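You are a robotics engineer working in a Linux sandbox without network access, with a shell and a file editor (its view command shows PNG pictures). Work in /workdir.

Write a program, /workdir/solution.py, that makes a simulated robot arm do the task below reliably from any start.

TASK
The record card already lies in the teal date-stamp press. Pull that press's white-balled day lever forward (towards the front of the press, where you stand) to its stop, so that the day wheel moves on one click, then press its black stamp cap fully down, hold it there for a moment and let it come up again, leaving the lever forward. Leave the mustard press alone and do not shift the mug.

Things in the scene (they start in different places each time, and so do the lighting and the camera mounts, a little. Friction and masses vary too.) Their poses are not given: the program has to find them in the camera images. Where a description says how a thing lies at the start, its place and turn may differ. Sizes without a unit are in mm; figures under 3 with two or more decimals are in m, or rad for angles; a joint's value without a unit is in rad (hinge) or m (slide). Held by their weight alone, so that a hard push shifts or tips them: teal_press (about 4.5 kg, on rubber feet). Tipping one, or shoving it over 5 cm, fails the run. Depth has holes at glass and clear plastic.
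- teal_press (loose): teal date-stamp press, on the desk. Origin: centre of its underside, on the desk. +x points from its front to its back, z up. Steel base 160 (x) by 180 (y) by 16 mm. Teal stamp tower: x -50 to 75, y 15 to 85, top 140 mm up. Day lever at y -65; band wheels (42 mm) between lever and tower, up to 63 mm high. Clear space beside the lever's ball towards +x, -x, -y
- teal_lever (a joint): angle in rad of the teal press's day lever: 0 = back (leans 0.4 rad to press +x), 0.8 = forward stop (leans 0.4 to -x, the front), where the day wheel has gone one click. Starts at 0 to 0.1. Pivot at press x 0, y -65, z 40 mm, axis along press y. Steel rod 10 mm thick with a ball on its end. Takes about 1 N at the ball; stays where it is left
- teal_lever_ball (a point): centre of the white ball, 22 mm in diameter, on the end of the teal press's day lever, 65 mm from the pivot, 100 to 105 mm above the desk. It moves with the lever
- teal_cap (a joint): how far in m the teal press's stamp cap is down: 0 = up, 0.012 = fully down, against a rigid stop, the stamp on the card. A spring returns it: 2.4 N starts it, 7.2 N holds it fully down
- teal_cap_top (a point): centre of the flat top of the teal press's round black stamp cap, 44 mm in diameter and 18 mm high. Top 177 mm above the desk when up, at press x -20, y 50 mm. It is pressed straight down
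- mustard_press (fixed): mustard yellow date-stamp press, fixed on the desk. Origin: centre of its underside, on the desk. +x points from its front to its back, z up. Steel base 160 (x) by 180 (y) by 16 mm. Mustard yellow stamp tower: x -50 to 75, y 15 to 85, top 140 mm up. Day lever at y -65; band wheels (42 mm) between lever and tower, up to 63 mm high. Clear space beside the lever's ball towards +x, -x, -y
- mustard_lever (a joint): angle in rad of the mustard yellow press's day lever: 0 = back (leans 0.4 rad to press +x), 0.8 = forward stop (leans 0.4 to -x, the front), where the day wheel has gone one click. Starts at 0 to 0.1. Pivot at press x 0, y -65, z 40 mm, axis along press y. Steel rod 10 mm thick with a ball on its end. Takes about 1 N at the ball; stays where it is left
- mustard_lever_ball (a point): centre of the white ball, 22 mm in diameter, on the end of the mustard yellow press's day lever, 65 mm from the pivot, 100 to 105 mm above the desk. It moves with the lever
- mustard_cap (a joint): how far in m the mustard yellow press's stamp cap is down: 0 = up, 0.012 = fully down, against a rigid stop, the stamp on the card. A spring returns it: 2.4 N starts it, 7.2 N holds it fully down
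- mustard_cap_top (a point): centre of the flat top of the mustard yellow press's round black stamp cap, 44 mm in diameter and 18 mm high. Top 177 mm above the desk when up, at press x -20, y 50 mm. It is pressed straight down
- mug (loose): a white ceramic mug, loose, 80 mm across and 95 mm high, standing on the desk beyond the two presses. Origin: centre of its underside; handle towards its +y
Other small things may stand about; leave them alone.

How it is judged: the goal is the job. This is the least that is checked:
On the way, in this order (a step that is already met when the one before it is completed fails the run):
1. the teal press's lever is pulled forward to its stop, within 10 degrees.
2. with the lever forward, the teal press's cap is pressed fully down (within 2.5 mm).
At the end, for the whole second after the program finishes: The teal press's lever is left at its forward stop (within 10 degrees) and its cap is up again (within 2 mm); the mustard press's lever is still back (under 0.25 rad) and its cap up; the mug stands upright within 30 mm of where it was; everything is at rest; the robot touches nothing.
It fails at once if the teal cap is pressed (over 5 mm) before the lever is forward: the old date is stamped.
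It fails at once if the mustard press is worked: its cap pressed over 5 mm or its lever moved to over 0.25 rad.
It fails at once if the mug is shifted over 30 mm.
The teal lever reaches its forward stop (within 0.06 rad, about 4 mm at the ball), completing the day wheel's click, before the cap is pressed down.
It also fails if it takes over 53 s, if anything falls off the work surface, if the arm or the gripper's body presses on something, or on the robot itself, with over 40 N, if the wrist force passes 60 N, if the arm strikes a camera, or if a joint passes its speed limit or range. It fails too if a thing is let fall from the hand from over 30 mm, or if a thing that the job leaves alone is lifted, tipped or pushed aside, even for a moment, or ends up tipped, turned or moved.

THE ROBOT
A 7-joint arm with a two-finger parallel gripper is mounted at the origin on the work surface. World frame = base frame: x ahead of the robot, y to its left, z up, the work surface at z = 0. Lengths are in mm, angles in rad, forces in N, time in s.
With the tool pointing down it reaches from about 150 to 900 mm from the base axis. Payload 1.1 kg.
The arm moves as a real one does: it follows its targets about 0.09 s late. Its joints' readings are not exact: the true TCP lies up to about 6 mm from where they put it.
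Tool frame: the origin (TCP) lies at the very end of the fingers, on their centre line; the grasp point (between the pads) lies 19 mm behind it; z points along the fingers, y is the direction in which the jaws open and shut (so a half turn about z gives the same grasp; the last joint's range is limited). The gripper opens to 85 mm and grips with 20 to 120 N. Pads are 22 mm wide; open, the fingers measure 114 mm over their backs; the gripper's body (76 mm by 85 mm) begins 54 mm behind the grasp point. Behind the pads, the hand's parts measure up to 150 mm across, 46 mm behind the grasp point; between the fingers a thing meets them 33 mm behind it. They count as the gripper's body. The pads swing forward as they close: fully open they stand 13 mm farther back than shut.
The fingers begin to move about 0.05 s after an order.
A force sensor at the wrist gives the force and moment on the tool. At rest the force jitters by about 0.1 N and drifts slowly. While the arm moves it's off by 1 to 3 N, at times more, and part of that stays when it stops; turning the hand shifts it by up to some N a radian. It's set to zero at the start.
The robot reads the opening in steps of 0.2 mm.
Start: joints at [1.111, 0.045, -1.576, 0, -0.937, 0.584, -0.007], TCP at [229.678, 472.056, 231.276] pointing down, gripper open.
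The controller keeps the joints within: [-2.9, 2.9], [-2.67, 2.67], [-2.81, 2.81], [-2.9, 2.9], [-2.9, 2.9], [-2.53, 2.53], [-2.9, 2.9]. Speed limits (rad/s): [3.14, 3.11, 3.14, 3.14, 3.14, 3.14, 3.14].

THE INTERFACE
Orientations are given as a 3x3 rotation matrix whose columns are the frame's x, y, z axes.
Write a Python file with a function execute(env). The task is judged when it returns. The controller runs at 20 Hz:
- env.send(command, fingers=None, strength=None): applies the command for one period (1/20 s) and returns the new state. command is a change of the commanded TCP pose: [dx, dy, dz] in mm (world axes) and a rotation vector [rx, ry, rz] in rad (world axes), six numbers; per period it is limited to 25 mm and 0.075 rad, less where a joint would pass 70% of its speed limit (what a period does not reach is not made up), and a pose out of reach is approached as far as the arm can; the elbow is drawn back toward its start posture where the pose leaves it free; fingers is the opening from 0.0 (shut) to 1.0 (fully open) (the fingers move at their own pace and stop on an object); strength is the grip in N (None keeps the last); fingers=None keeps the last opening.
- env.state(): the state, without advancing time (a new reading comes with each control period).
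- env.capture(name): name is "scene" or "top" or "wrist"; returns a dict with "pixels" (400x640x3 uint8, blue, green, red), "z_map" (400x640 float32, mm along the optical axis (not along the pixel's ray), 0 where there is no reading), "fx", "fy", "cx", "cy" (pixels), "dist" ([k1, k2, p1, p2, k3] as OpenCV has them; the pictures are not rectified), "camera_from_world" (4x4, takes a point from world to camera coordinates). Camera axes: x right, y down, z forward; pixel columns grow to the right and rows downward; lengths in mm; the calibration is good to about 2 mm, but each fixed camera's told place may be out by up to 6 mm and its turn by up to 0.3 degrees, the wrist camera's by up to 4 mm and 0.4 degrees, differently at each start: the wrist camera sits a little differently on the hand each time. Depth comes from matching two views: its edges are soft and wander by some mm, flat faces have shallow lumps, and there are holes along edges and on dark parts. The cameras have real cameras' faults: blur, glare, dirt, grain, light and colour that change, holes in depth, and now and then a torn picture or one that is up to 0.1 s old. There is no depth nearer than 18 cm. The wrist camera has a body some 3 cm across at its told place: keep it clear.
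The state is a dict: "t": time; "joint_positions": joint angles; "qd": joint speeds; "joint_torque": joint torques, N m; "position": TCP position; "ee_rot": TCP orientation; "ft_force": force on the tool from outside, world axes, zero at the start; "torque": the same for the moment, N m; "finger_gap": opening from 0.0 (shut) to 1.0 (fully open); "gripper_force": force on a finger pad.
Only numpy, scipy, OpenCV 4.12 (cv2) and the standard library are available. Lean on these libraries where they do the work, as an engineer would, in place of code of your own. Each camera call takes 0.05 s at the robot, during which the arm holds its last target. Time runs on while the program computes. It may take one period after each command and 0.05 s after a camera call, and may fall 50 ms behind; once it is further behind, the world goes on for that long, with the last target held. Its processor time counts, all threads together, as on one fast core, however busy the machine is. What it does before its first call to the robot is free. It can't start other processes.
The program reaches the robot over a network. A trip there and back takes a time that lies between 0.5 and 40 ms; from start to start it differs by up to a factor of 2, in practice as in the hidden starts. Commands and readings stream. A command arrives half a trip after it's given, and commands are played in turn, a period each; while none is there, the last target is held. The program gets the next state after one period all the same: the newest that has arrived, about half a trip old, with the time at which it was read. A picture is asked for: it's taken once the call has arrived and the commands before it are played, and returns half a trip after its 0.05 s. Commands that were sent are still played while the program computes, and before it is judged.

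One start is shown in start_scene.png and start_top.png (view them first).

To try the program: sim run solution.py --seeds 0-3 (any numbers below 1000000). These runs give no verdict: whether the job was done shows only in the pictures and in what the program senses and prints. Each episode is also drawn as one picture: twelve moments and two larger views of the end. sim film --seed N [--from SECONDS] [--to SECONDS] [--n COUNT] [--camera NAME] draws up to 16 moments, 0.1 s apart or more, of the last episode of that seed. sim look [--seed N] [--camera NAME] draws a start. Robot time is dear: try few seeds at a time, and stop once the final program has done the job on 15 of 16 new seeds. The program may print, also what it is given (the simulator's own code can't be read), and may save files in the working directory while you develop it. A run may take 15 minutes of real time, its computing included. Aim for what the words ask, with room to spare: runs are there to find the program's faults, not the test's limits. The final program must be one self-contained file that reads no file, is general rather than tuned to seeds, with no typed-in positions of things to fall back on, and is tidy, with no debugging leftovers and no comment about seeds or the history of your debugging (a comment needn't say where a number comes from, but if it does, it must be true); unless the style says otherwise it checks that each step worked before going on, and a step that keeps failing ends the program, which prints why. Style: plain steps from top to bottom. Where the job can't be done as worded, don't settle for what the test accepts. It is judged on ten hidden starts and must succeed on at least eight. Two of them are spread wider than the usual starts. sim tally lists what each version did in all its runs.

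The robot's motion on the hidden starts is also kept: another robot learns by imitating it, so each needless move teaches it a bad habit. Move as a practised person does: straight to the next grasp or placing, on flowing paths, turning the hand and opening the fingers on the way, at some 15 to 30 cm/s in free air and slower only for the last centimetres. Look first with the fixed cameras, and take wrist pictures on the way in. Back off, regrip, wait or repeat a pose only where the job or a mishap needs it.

View /workdir/start_scene.png

View /workdir/start_top.png

```bash
cd /workdir; ls -la; sim --help; sim run --help; sim look --help; sim film --help; nproc; python3 -c "import cv2,scipy,matplotlib"
```

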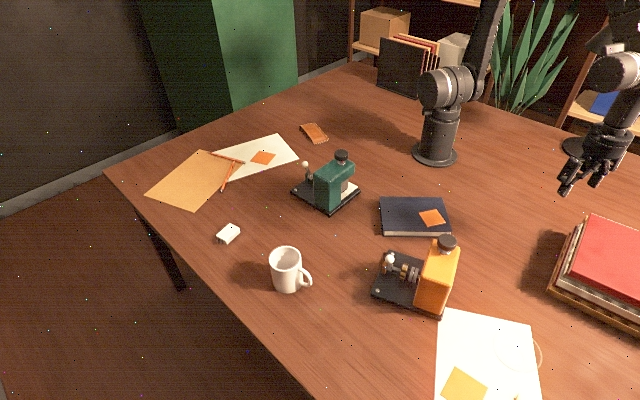

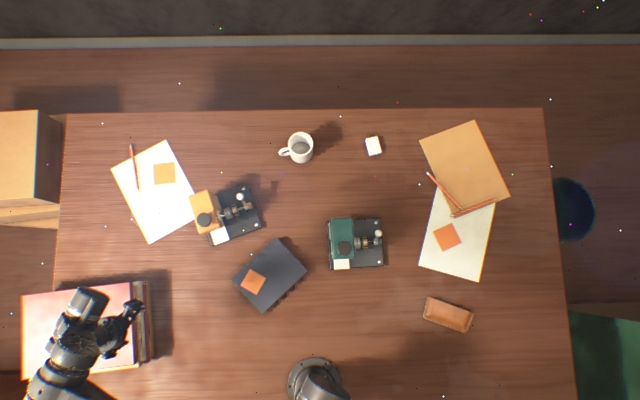

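```text
total 776
drwxr-xr-x  3 agent agent   4096 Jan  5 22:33 .
drwxr-xr-x 23 root  root    4096 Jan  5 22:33 ..
drwxr-xr-x  2 agent agent   4096 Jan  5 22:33 pics
-rw-r--r--  1 agent agent 477185 Jan  1  1970 start_scene.png
-rw-r--r--  1 agent agent 300124 Jan  1  1970 start_top.png
usage: sim [-h] {run,look,film,tally} ...

positional arguments:
  {run,look,film,tally}

options:
  -h, --help            show this help message and exit
usage: sim run [-h] [--seeds SEEDS] [--film] program

positional arguments:
  program

options:
  -h, --help     show this help message and exit
  --seeds SEEDS
  --film
usage: sim look [-h] [--seed SEED] [--camera CAMERA]

options:
  -h, --help       show this help message and exit
  --seed SEED
  --camera CAMERA
usage: sim film [-h] [--seed SEED] [--from START] [--to STOP] [--n N]
                [--camera CAMERA]

options:
  -h, --help       show this help message and exit
  --seed SEED
  --from START
  --to STOP
  --n N
  --camera CAMERA
4
Traceback (most recent call last):
  File "<string>", line 1, in <module>
    import cv2,scipy,matplotlib
ModuleNotFoundError: No module named 'matplotlib'
```

```bash
cd /workdir; for s in 1 2 3 4 5 6 7 8 9 10 11 12; do sim look --seed $s --camera top; done; ls pics; sim tally
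```

```text
picture: /workdir/pics/look_1.png
picture: /workdir/pics/look_2.png
picture: /workdir/pics/look_3.png
picture: /workdir/pics/look_4.png
picture: /workdir/pics/look_5.png
picture: /workdir/pics/look_6.png
picture: /workdir/pics/look_7.png
picture: /workdir/pics/look_8.png
picture: /workdir/pics/look_9.png
picture: /workdir/pics/look_10.png
picture: /workdir/pics/look_11.png
picture: /workdir/pics/look_12.png
look_1.png
look_10.png
look_11.png
look_12.png
look_2.png
look_3.png
look_4.png
look_5.png
look_6.png
look_7.png
look_8.png
look_9.png
no runs yet
```

```bash
cd /workdir; python3 -c "
import cv2,numpy as np
I=[cv2.imread(f'pics/look_{i}.png') for i in range(1,13)]
print(I[0].shape)
cv2.imwrite('m.png',np.vstack([np.hstack(I[i:i+3]) for i in range(0,12,3)]))"
```

View /workdir/m.png

```text
(400, 640, 3)
```

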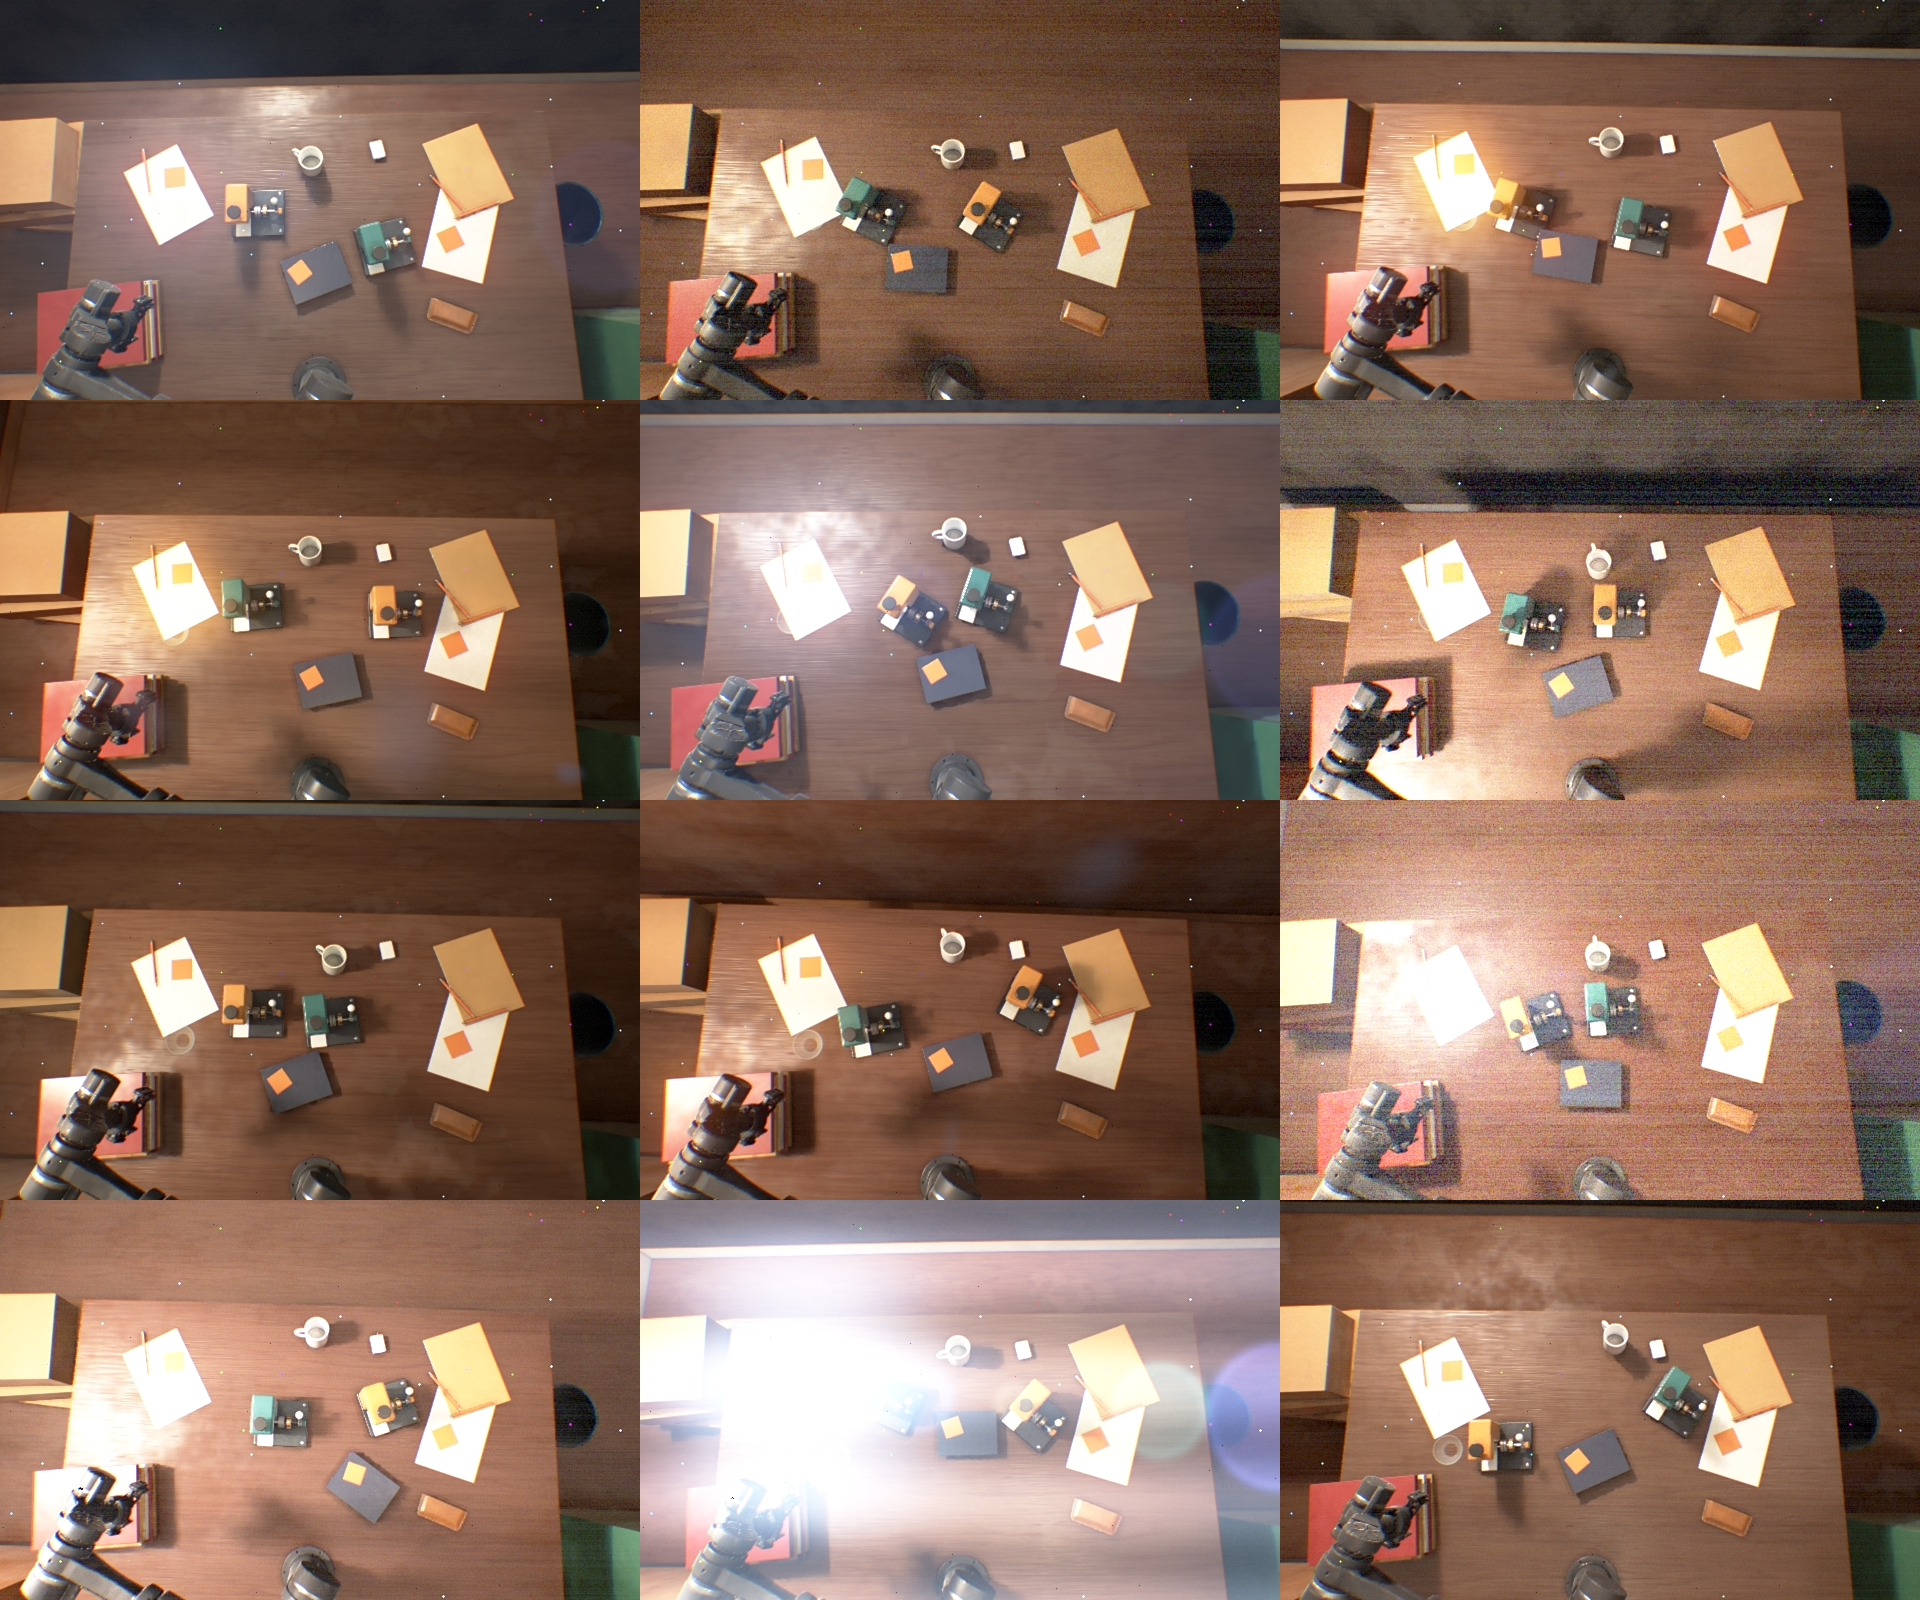

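```bash
cd /workdir; mkdir -p data; cat > grab.py <<'E'
import pickle,time,glob
def execute(env):
    d={'state':env.state()}
    for n in ('top','scene','wrist'):
        d[n]=[env.capture(n) for _ in range(2)]
    k=int(abs(d['top'][0]['camera_from_world'][0][3])*1000)
    pickle.dump(d,open(f'data/g_{k}.pkl','wb'))
    print(k, env.state()['t'])
E
sim run grab.py --seeds 2-3; sim run grab.py --seeds 5-6;  sim run grab.py --seeds 9-11; ls data
```

```text
seed 2: ran (1.69 s)
  peaks (forces smoothed over 0.04 s; joint_speed as a share of its limit): {'wrist_N': 0.02, 'joint_speed': 0.0}
  printed:
    37130 0.3833
seed 3: ran (1.68 s)
  peaks (forces smoothed over 0.04 s; joint_speed as a share of its limit): {'wrist_N': 0.02, 'joint_speed': 0.0}
  printed:
    14135 0.375
2 run
seed 5: ran (1.67 s)
  peaks (forces smoothed over 0.04 s; joint_speed as a share of its limit): {'wrist_N': 0.02, 'joint_speed': 0.0}
  printed:
    16951 0.3667
seed 6: ran (1.68 s)
  peaks (forces smoothed over 0.04 s; joint_speed as a share of its limit): {'wrist_N': 0.02, 'joint_speed': 0.0}
  printed:
    37529 0.375
2 run
seed 9: ran (1.69 s)
  peaks (forces smoothed over 0.04 s; joint_speed as a share of its limit): {'wrist_N': 0.02, 'joint_speed': 0.0}
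  printed:
    4985 0.3833
seed 10: ran (1.68 s)
  peaks (forces smoothed over 0.04 s; joint_speed as a share of its limit): {'wrist_N': 0.02, 'joint_speed': 0.0}
  printed:
    45263 0.375
seed 11: ran (1.67 s)
  peaks (forces smoothed over 0.04 s; joint_speed as a share of its limit): {'wrist_N': 0.02, 'joint_speed': 0.0}
  printed:
    1047 0.375
3 run
g_1047.pkl
g_14135.pkl
g_16951.pkl
g_37130.pkl
g_37529.pkl
g_45263.pkl
g_4985.pkl
```

```bash
cd /workdir; cd data; mv g_37130.pkl s2.pkl; mv g_14135.pkl s3.pkl; mv g_16951.pkl s5.pkl; mv g_37529.pkl s6.pkl; mv g_4985.pkl s9.pkl; mv g_45263.pkl s10.pkl; mv g_1047.pkl s11.pkl; cd ..
cat > v.py <<'E'
import pickle,cv2,numpy as np
np.set_printoptions(precision=3,suppress=True)
def cloud(c):
    K=np.array([[c['fx'],0,c['cx']],[0,c['fy'],c['cy']],[0,0,1]])
    u,v=np.meshgrid(np.arange(640.),np.arange(400.))
    n=cv2.undistortPoints(np.dstack([u,v]).reshape(-1,1,2),K,np.array(c['dist'])).reshape(400,640,2)
    p=np.dstack([n,np.ones((400,640))])*c['z_map'][...,None]
    T=np.linalg.inv(c['camera_from_world'])
    return p@T[:3,:3].T+T[:3,3]
if __name__=='__main__':
  rows=[]
  for s in (2,9,11):
    d=pickle.load(open(f'data/s{s}.pkl','rb'))
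    if s==2: print(d['state'])
    r=[];r2=[]
    for n in('top','scene','wrist'):
        c=d[n][0]
        T=np.linalg.inv(c['camera_from_world'])
        if s==2: print(n,c['fx'],c['fy'],c['cx'],c['cy'],c['dist'],'\n',T)
        if n=='wrist':
            R=np.array(d['state']['ee_rot']);print(R.T@T[:3,:3],R.T@(T[:3,3]-d['state']['position']))
        P=cloud(c);h=cv2.applyColorMap(np.clip((P[...,2]+20)*1.15,0,255).astype('u1'),cv2.COLORMAP_TURBO);h[c['z_map']==0]=0
        r.append(c['pixels']);r2.append(h)
    if s!=9: rows+= [np.hstack(r),np.hstack(r2)]
  cv2.imwrite('m.png',np.vstack(rows))
E
python3 v.py
```

View /workdir/m.png

```text
{'t': 0.0, 'joint_positions': array([ 1.111,  0.045, -1.577,  0.   , -0.937,  0.584, -0.007]), 'qd': array([ 0.   ,  0.   ,  0.001, -0.   ,  0.   ,  0.   , -0.   ]), 'joint_torque': array([ -0.025, -29.765,  21.358,  -0.676,   1.523,   0.004,  -0.004]), 'position': array([229.465, 471.71 , 230.582]), 'ee_rot': array([[ 0.437,  0.899, -0.001],
       [ 0.899, -0.437, -0.001],
       [-0.001, -0.   , -1.   ]]), 'ft_force': array([0., 0., 0.]), 'torque': array([ 0.002,  0.009, -0.005]), 'gripper_force': 0.0, 'finger_gap': 0.9994379391100702}
top 392.82 392.22 321.86 203.25 [-0.054  0.06   0.     0.001 -0.021] 
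 [[   0.014   -0.984    0.177  352.659]
 [  -1.      -0.019   -0.023    3.082]
 [   0.026   -0.177   -0.984 1346.477]
 [   0.       0.       0.       1.   ]]
scene 360.09444444444443 359.6388888888889 323.3777777777778 199.73888888888888 [-0.056  0.064  0.001  0.001 -0.021] 
 [[  -0.694    0.492   -0.525 1120.415]
 [   0.719    0.456   -0.524  523.101]
 [  -0.018   -0.741   -0.671  811.999]
 [   0.       0.       0.       1.   ]]
wrist 360.3333333333333 360.1666666666667 320.3333333333333 199.83333333333334 [-0.028  0.018  0.     0.     0.   ] 
 [[  0.899  -0.418  -0.129 260.211]
 [ -0.437  -0.858  -0.269 540.918]
 [  0.001   0.298  -0.955 373.348]
 [  0.      0.      0.      1.   ]]
[[ 0.    -0.955 -0.297]
 [ 1.    -0.     0.002]
 [-0.001 -0.297  0.955]] [  75.471   -2.641 -142.879]
[[ 0.    -0.955 -0.297]
 [ 1.    -0.     0.002]
 [-0.002 -0.297  0.955]] [  75.471   -2.638 -142.867]
[[ 0.    -0.955 -0.297]
 [ 1.    -0.     0.001]
 [-0.001 -0.297  0.955]] [  75.472   -2.646 -142.885]
```

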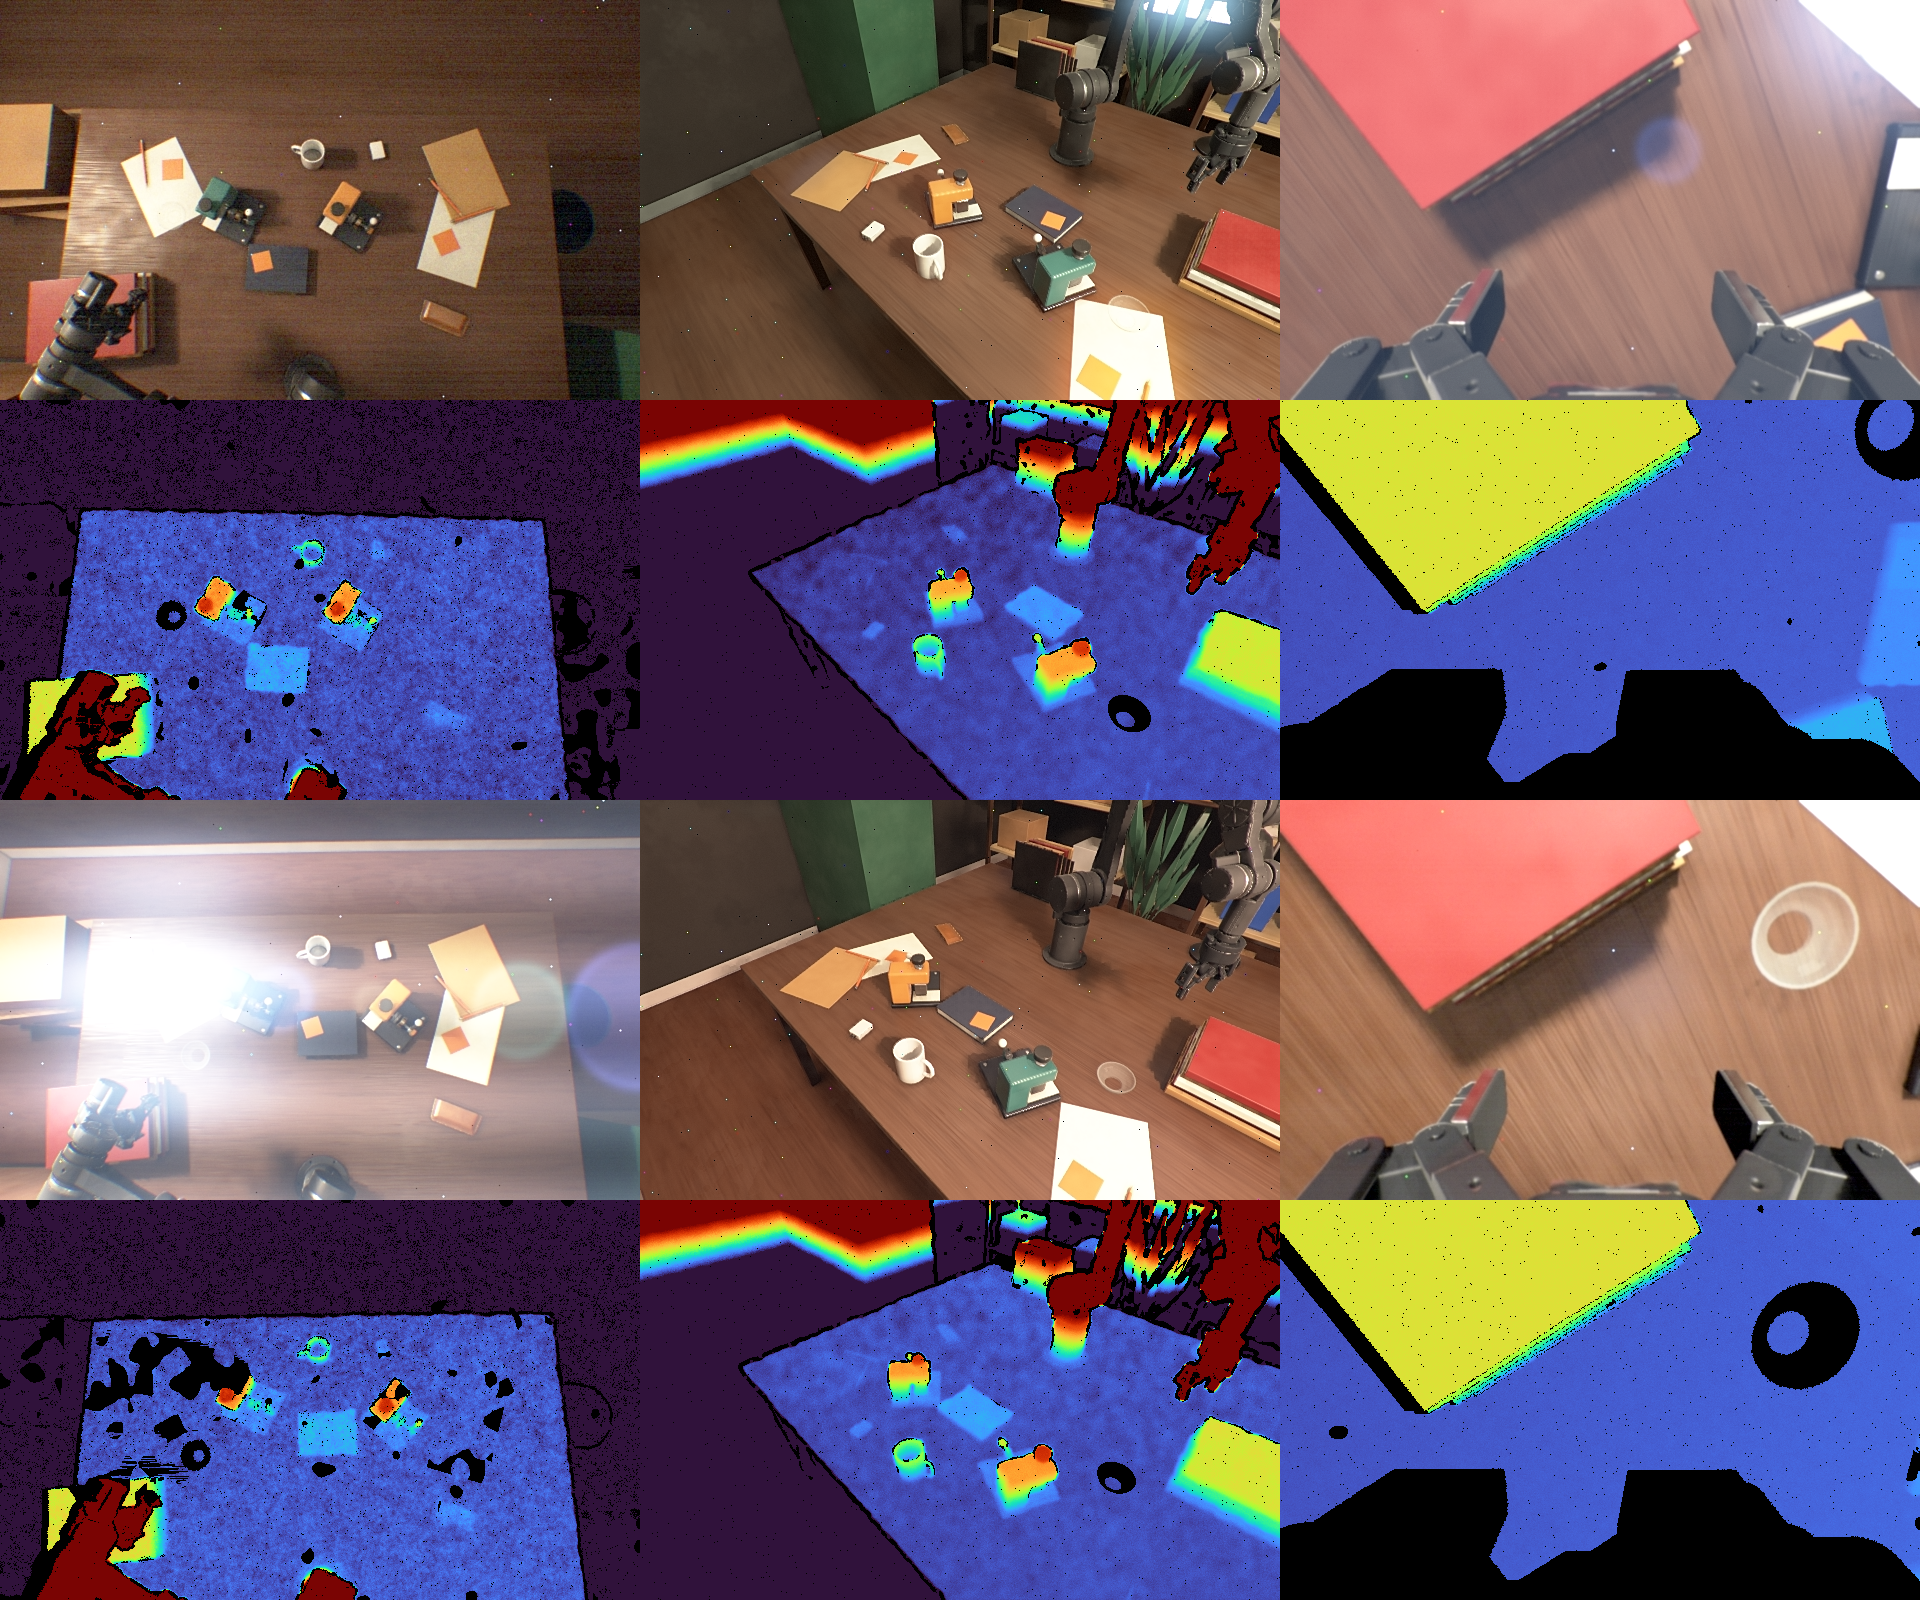

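```bash
cd /workdir; cat > solution.py <<'E'
"""Advance the day lever of the teal date-stamp press, then stamp the card.

The hand points down with its fingers almost shut. It hooks them behind the
lever's ball, draws the ball to its stop, and then pushes the cap down with the
fingertips. Both stops are found by force. Units: mm, rad, N, s.
"""
from dataclasses import dataclass

import cv2
import numpy as np
from scipy import ndimage
from scipy.interpolate import BPoly
from scipy.optimize import least_squares
from scipy.spatial.transform import Rotation

# The press, in its own frame.
TOWER_CENTRE = np.array([12.5, 50.0])
TOWER_HALF = np.array([62.5, 35.0])
TOWER_TOP = 140.0
CAP_TOP = np.array([-20.0, 50.0, 177.0])
CAP_RADIUS = 22.0
CAP_STROKE = 12.0
PIVOT = np.array([0.0, -65.0, 40.0])
LEVER_LENGTH = 65.0
LEVER_STOP = 0.8
BALL_RADIUS = 11.0

# The robot.
PERIOD = 0.05
PAD_HALF_WIDTH = 11.0
HOOK_OPENING = 0.1          # leaves a groove between the pads for the ball
FREE_SPEED = 280.0
ACCELERATION = 700.0
UP = np.array([0.0, 0.0, 1.0])


class StepFailed(Exception):
    """A step did not work and the job cannot go on."""


@dataclass
class Press:
    """Pose of a press on the desk."""
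    origin: np.ndarray
    yaw: float

    @property
    def axes(self):
        c, s = np.cos(self.yaw), np.sin(self.yaw)
        return np.array([[c, -s, 0.0], [s, c, 0.0], [0.0, 0.0, 1.0]])

    def to_world(self, points):
        return np.asarray(points, float) @ self.axes.T + self.origin

    def to_local(self, points):
        return (np.asarray(points, float) - self.origin) @ self.axes


def ball_at(angle):
    """Centre of the ball in the press frame at a given lever angle."""
    lean = LEVER_STOP / 2 - angle
    return PIVOT + LEVER_LENGTH * np.array([np.sin(lean), 0.0, np.cos(lean)])


# ---------------------------------------------------------------- seeing

def look(env, camera, stride=1):
    """Take a picture; return its world points and their BGR colours."""
    shot = env.capture(camera)
    rows, cols = np.nonzero(shot["z_map"][::stride, ::stride])
    rows, cols = rows * stride, cols * stride
    if len(rows) == 0:
        return np.empty((0, 3)), np.empty((0, 3))
    intrinsics = np.array([[shot["fx"], 0, shot["cx"]], [0, shot["fy"], shot["cy"]], [0, 0, 1]])
    pixels = np.column_stack([cols, rows]).astype(np.float32)
    rays = cv2.undistortPoints(pixels[:, None], intrinsics, np.asarray(shot["dist"], float))[:, 0]
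    points = np.column_stack([rays, np.ones(len(rays))]) * shot["z_map"][rows, cols, None]
    pose = np.asarray(shot["camera_from_world"])
    return (points - pose[:3, 3]) @ pose[:3, :3], shot["pixels"][rows, cols]


def footprint(points, cell=3.0):
    """Thin points out to one in each ground cell, so that all areas weigh alike."""
    cells = np.round(points[:, :2] / cell)
    return points[np.unique(cells[:, 0] + 1j * cells[:, 1], return_index=True)[1]]


def fit_press(points):
    """Fit the outlines of tower and cap to one object's points; None if it is no press."""
    tower = footprint(points[np.abs(points[:, 2] - TOWER_TOP) < 12])
    cap = footprint(points[np.abs(points[:, 2] - CAP_TOP[2]) < 12])
    if len(tower) < 120 or len(cap) < 25:
        return None

    def outside(pose):
        press = Press(np.array([pose[0], pose[1], 0.0]), pose[2])
        return np.concatenate([
            (np.abs(press.to_local(tower)[:, :2] - TOWER_CENTRE) - TOWER_HALF).max(axis=1),
            np.linalg.norm((press.to_local(cap) - CAP_TOP)[:, :2], axis=1) - CAP_RADIUS])

    # The cap sits at the front end of the tower, which tells front from back.
    cap_centre = np.median(cap, axis=0)
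    spokes = (tower - cap_centre)[:, :2]
    back = np.linalg.norm(spokes, axis=1) ** 2 @ spokes
    yaw = np.arctan2(back[1], back[0])
    origin = Press(cap_centre, yaw).to_world(-CAP_TOP)
    # The outlines are drawn in a little, so that they centre on frayed edges.
    pose = least_squares(lambda p: np.maximum(outside(p) + 3.0, 0.0), [*origin[:2], yaw],
                         x_scale=[1, 1, 0.02], loss="soft_l1", f_scale=3.0, max_nfev=15).x
    if np.mean(outside(pose) > 8.0) > 0.15:
        return None
    return Press(np.array([pose[0], pose[1], np.median(tower[:, 2]) - TOWER_TOP]), pose[2])


def tealness(colours):
    """Median of (green - red) / (green + red): positive for teal, negative for mustard."""
    _, green, red = colours.astype(float).T
    return np.median((green - red) / (green + red + 1.0))


def find_presses(points, colours):
    """Return (tealness, pose) for every press-shaped object within reach."""
    cell, reach = 6.0, 960.0
    tall = (points[:, 2] > 120) & (points[:, 2] < 195) & (np.hypot(*points[:, :2].T) < reach)
    points, colours = points[tall], colours[tall]
    cells = tuple(((points[:, :2] + reach) / cell).astype(int).T)
    occupied = np.zeros((int(2 * reach / cell) + 1,) * 2, bool)
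    occupied[cells] = True
    labels = ndimage.label(ndimage.binary_dilation(occupied))[0][cells]
    found = []
    for label in np.unique(labels):
        own = labels == label
        press = fit_press(points[own])
        if press is not None:
            found.append((tealness(colours[own & (points[:, 2] < TOWER_TOP + 8)]), press))
    return found
E
cat > t1.py <<'E'
import pickle,glob,time,numpy as np,cv2
from solution import *
np.set_printoptions(precision=1,suppress=True)
class E:
    def __init__(s,d,i=0): s.d=d;s.i=i
    def capture(s,n): return s.d[n][s.i]
ims=[]
for f in sorted(glob.glob('data/s*.pkl')):
    d=pickle.load(open(f,'rb'));e=E(d)
    t=time.process_time()
    a=look(e,'top');b=look(e,'scene');t1=time.process_time()
    ab=[np.vstack(x) for x in zip(a,b)]
    print(f,t1-t)
    for n,c in(('top',a),('scene',b),('both',ab)):
        t=time.process_time();r=sorted(find_presses(*c),key=lambda x:-x[0])
        print('  ',n,[(round(float(k),2),p.origin,round(float(np.degrees(p.yaw)),1)) for k,p in r],round(time.process_time()-t,3))
E
OMP_NUM_THREADS=1 python3 t1.py
```

```text
data/s10.pkl 0.080101162
   top [(0.15, array([491.1, 104.8,  -0.4]), -3.1), (-0.12, array([ 556.5, -259.6,   -3.9]), 17.6)] 0.012
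   scene [(0.16, array([496.9, 111.3,  -1.3]), 0.7), (-0.16, array([ 560.3, -252.3,   -1.6]), 20.1)] 0.02
   both [(0.15, array([496.5, 108.4,  -0.8]), 0.8), (-0.15, array([ 561. , -254.7,   -3.6]), 21.4)] 0.024
data/s11.pkl 0.059073815999999946
   top [(0.03, array([573.9, 236.5,  -0.8]), -33.7), (-0.05, array([ 529.5, -249.2,    1. ]), -43.1)] 0.011
   scene [(0.13, array([589.9, 233.6,  -2. ]), -23.6), (-0.19, array([ 539.6, -253.4,   -1.3]), -39.0)] 0.018
   both [(0.12, array([586. , 234.2,  -1.8]), -24.0), (-0.17, array([ 534.3, -250.4,   -0.6]), -39.1)] 0.022
data/s2.pkl 0.05371685100000001
   top [(0.14, array([549.8, 275.4,   0.2]), -26.0), (-0.21, array([ 538.8, -123.5,   -2. ]), -32.7)] 0.011
   scene [(0.17, array([543.1, 280.9,  -4.2]), -26.6), (-0.15, array([ 533.8, -118.9,   -6.2]), -30.5)] 0.02
   both [(0.15, array([547.4, 277.6,  -2.2]), -25.9), (-0.18, array([ 536. , -121. ,   -3.6]), -33.0)] 0.022
data/s3.pkl 0.05014511799999999
   top [(0.15, array([ 482.5, -135.8,   -1.6]), -12.8), (-0.07, array([530.9, 266.3,  -1. ]), -17.0)] 0.011
   scene [(0.15, array([ 482.1, -127.8,   -4.1]), -13.2), (-0.14, array([530.6, 270.6,  -4. ]), -16.8)] 0.021
   both [(0.15, array([ 487.1, -132.1,   -2.5]), -8.8), (-0.13, array([531.3, 268.6,  -3. ]), -16.2)] 0.024
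data/s5.pkl 0.04493583499999998
   top [(0.2, array([ 579.4, -109.8,   -3.5]), -22.0), (-0.11, array([543.2, 144. ,  -2.4]), -34.7)] 0.01
   scene [(0.19, array([ 585.1, -111.4,    1. ]), -18.2), (-0.14, array([548.2, 141.5,   0.1]), -33.2)] 0.019
   both [(0.2, array([ 584.5, -111.1,   -1.1]), -18.3), (-0.13, array([547. , 142.2,  -1.5]), -33.5)] 0.026
data/s6.pkl 0.04456625400000003
   top [(0.17, array([513.2, 194.3,  -2.5]), -15.1), (-0.18, array([559.9, -89.4,  -3.6]), 1.4)] 0.01
   scene [(0.11, array([525. , 200.9,   3.3]), -11.7), (-0.25, array([566.8, -82.5,   3. ]), -0.7)] 0.021
   both [(0.13, array([523.9, 197.6,  -0.2]), -10.1), (-0.22, array([562.9, -84. ,  -2.2]), -0.9)] 0.022
data/s9.pkl 0.04897377700000005
   top [(0.14, array([571.8, -54.2,  -4.8]), 0.1), (0.0, array([541. , 198.4,  -2.7]), 16.0)] 0.011
   scene [(0.14, array([561.9, -50.1,  -5.1]), 3.0), (-0.2, array([532.1, 202.4,  -4.5]), 18.7)] 0.022
   both [(0.14, array([567.2, -51.7,  -4.9]), 2.2), (-0.19, array([537.3, 200.9,  -3.8]), 17.4)] 0.022
```

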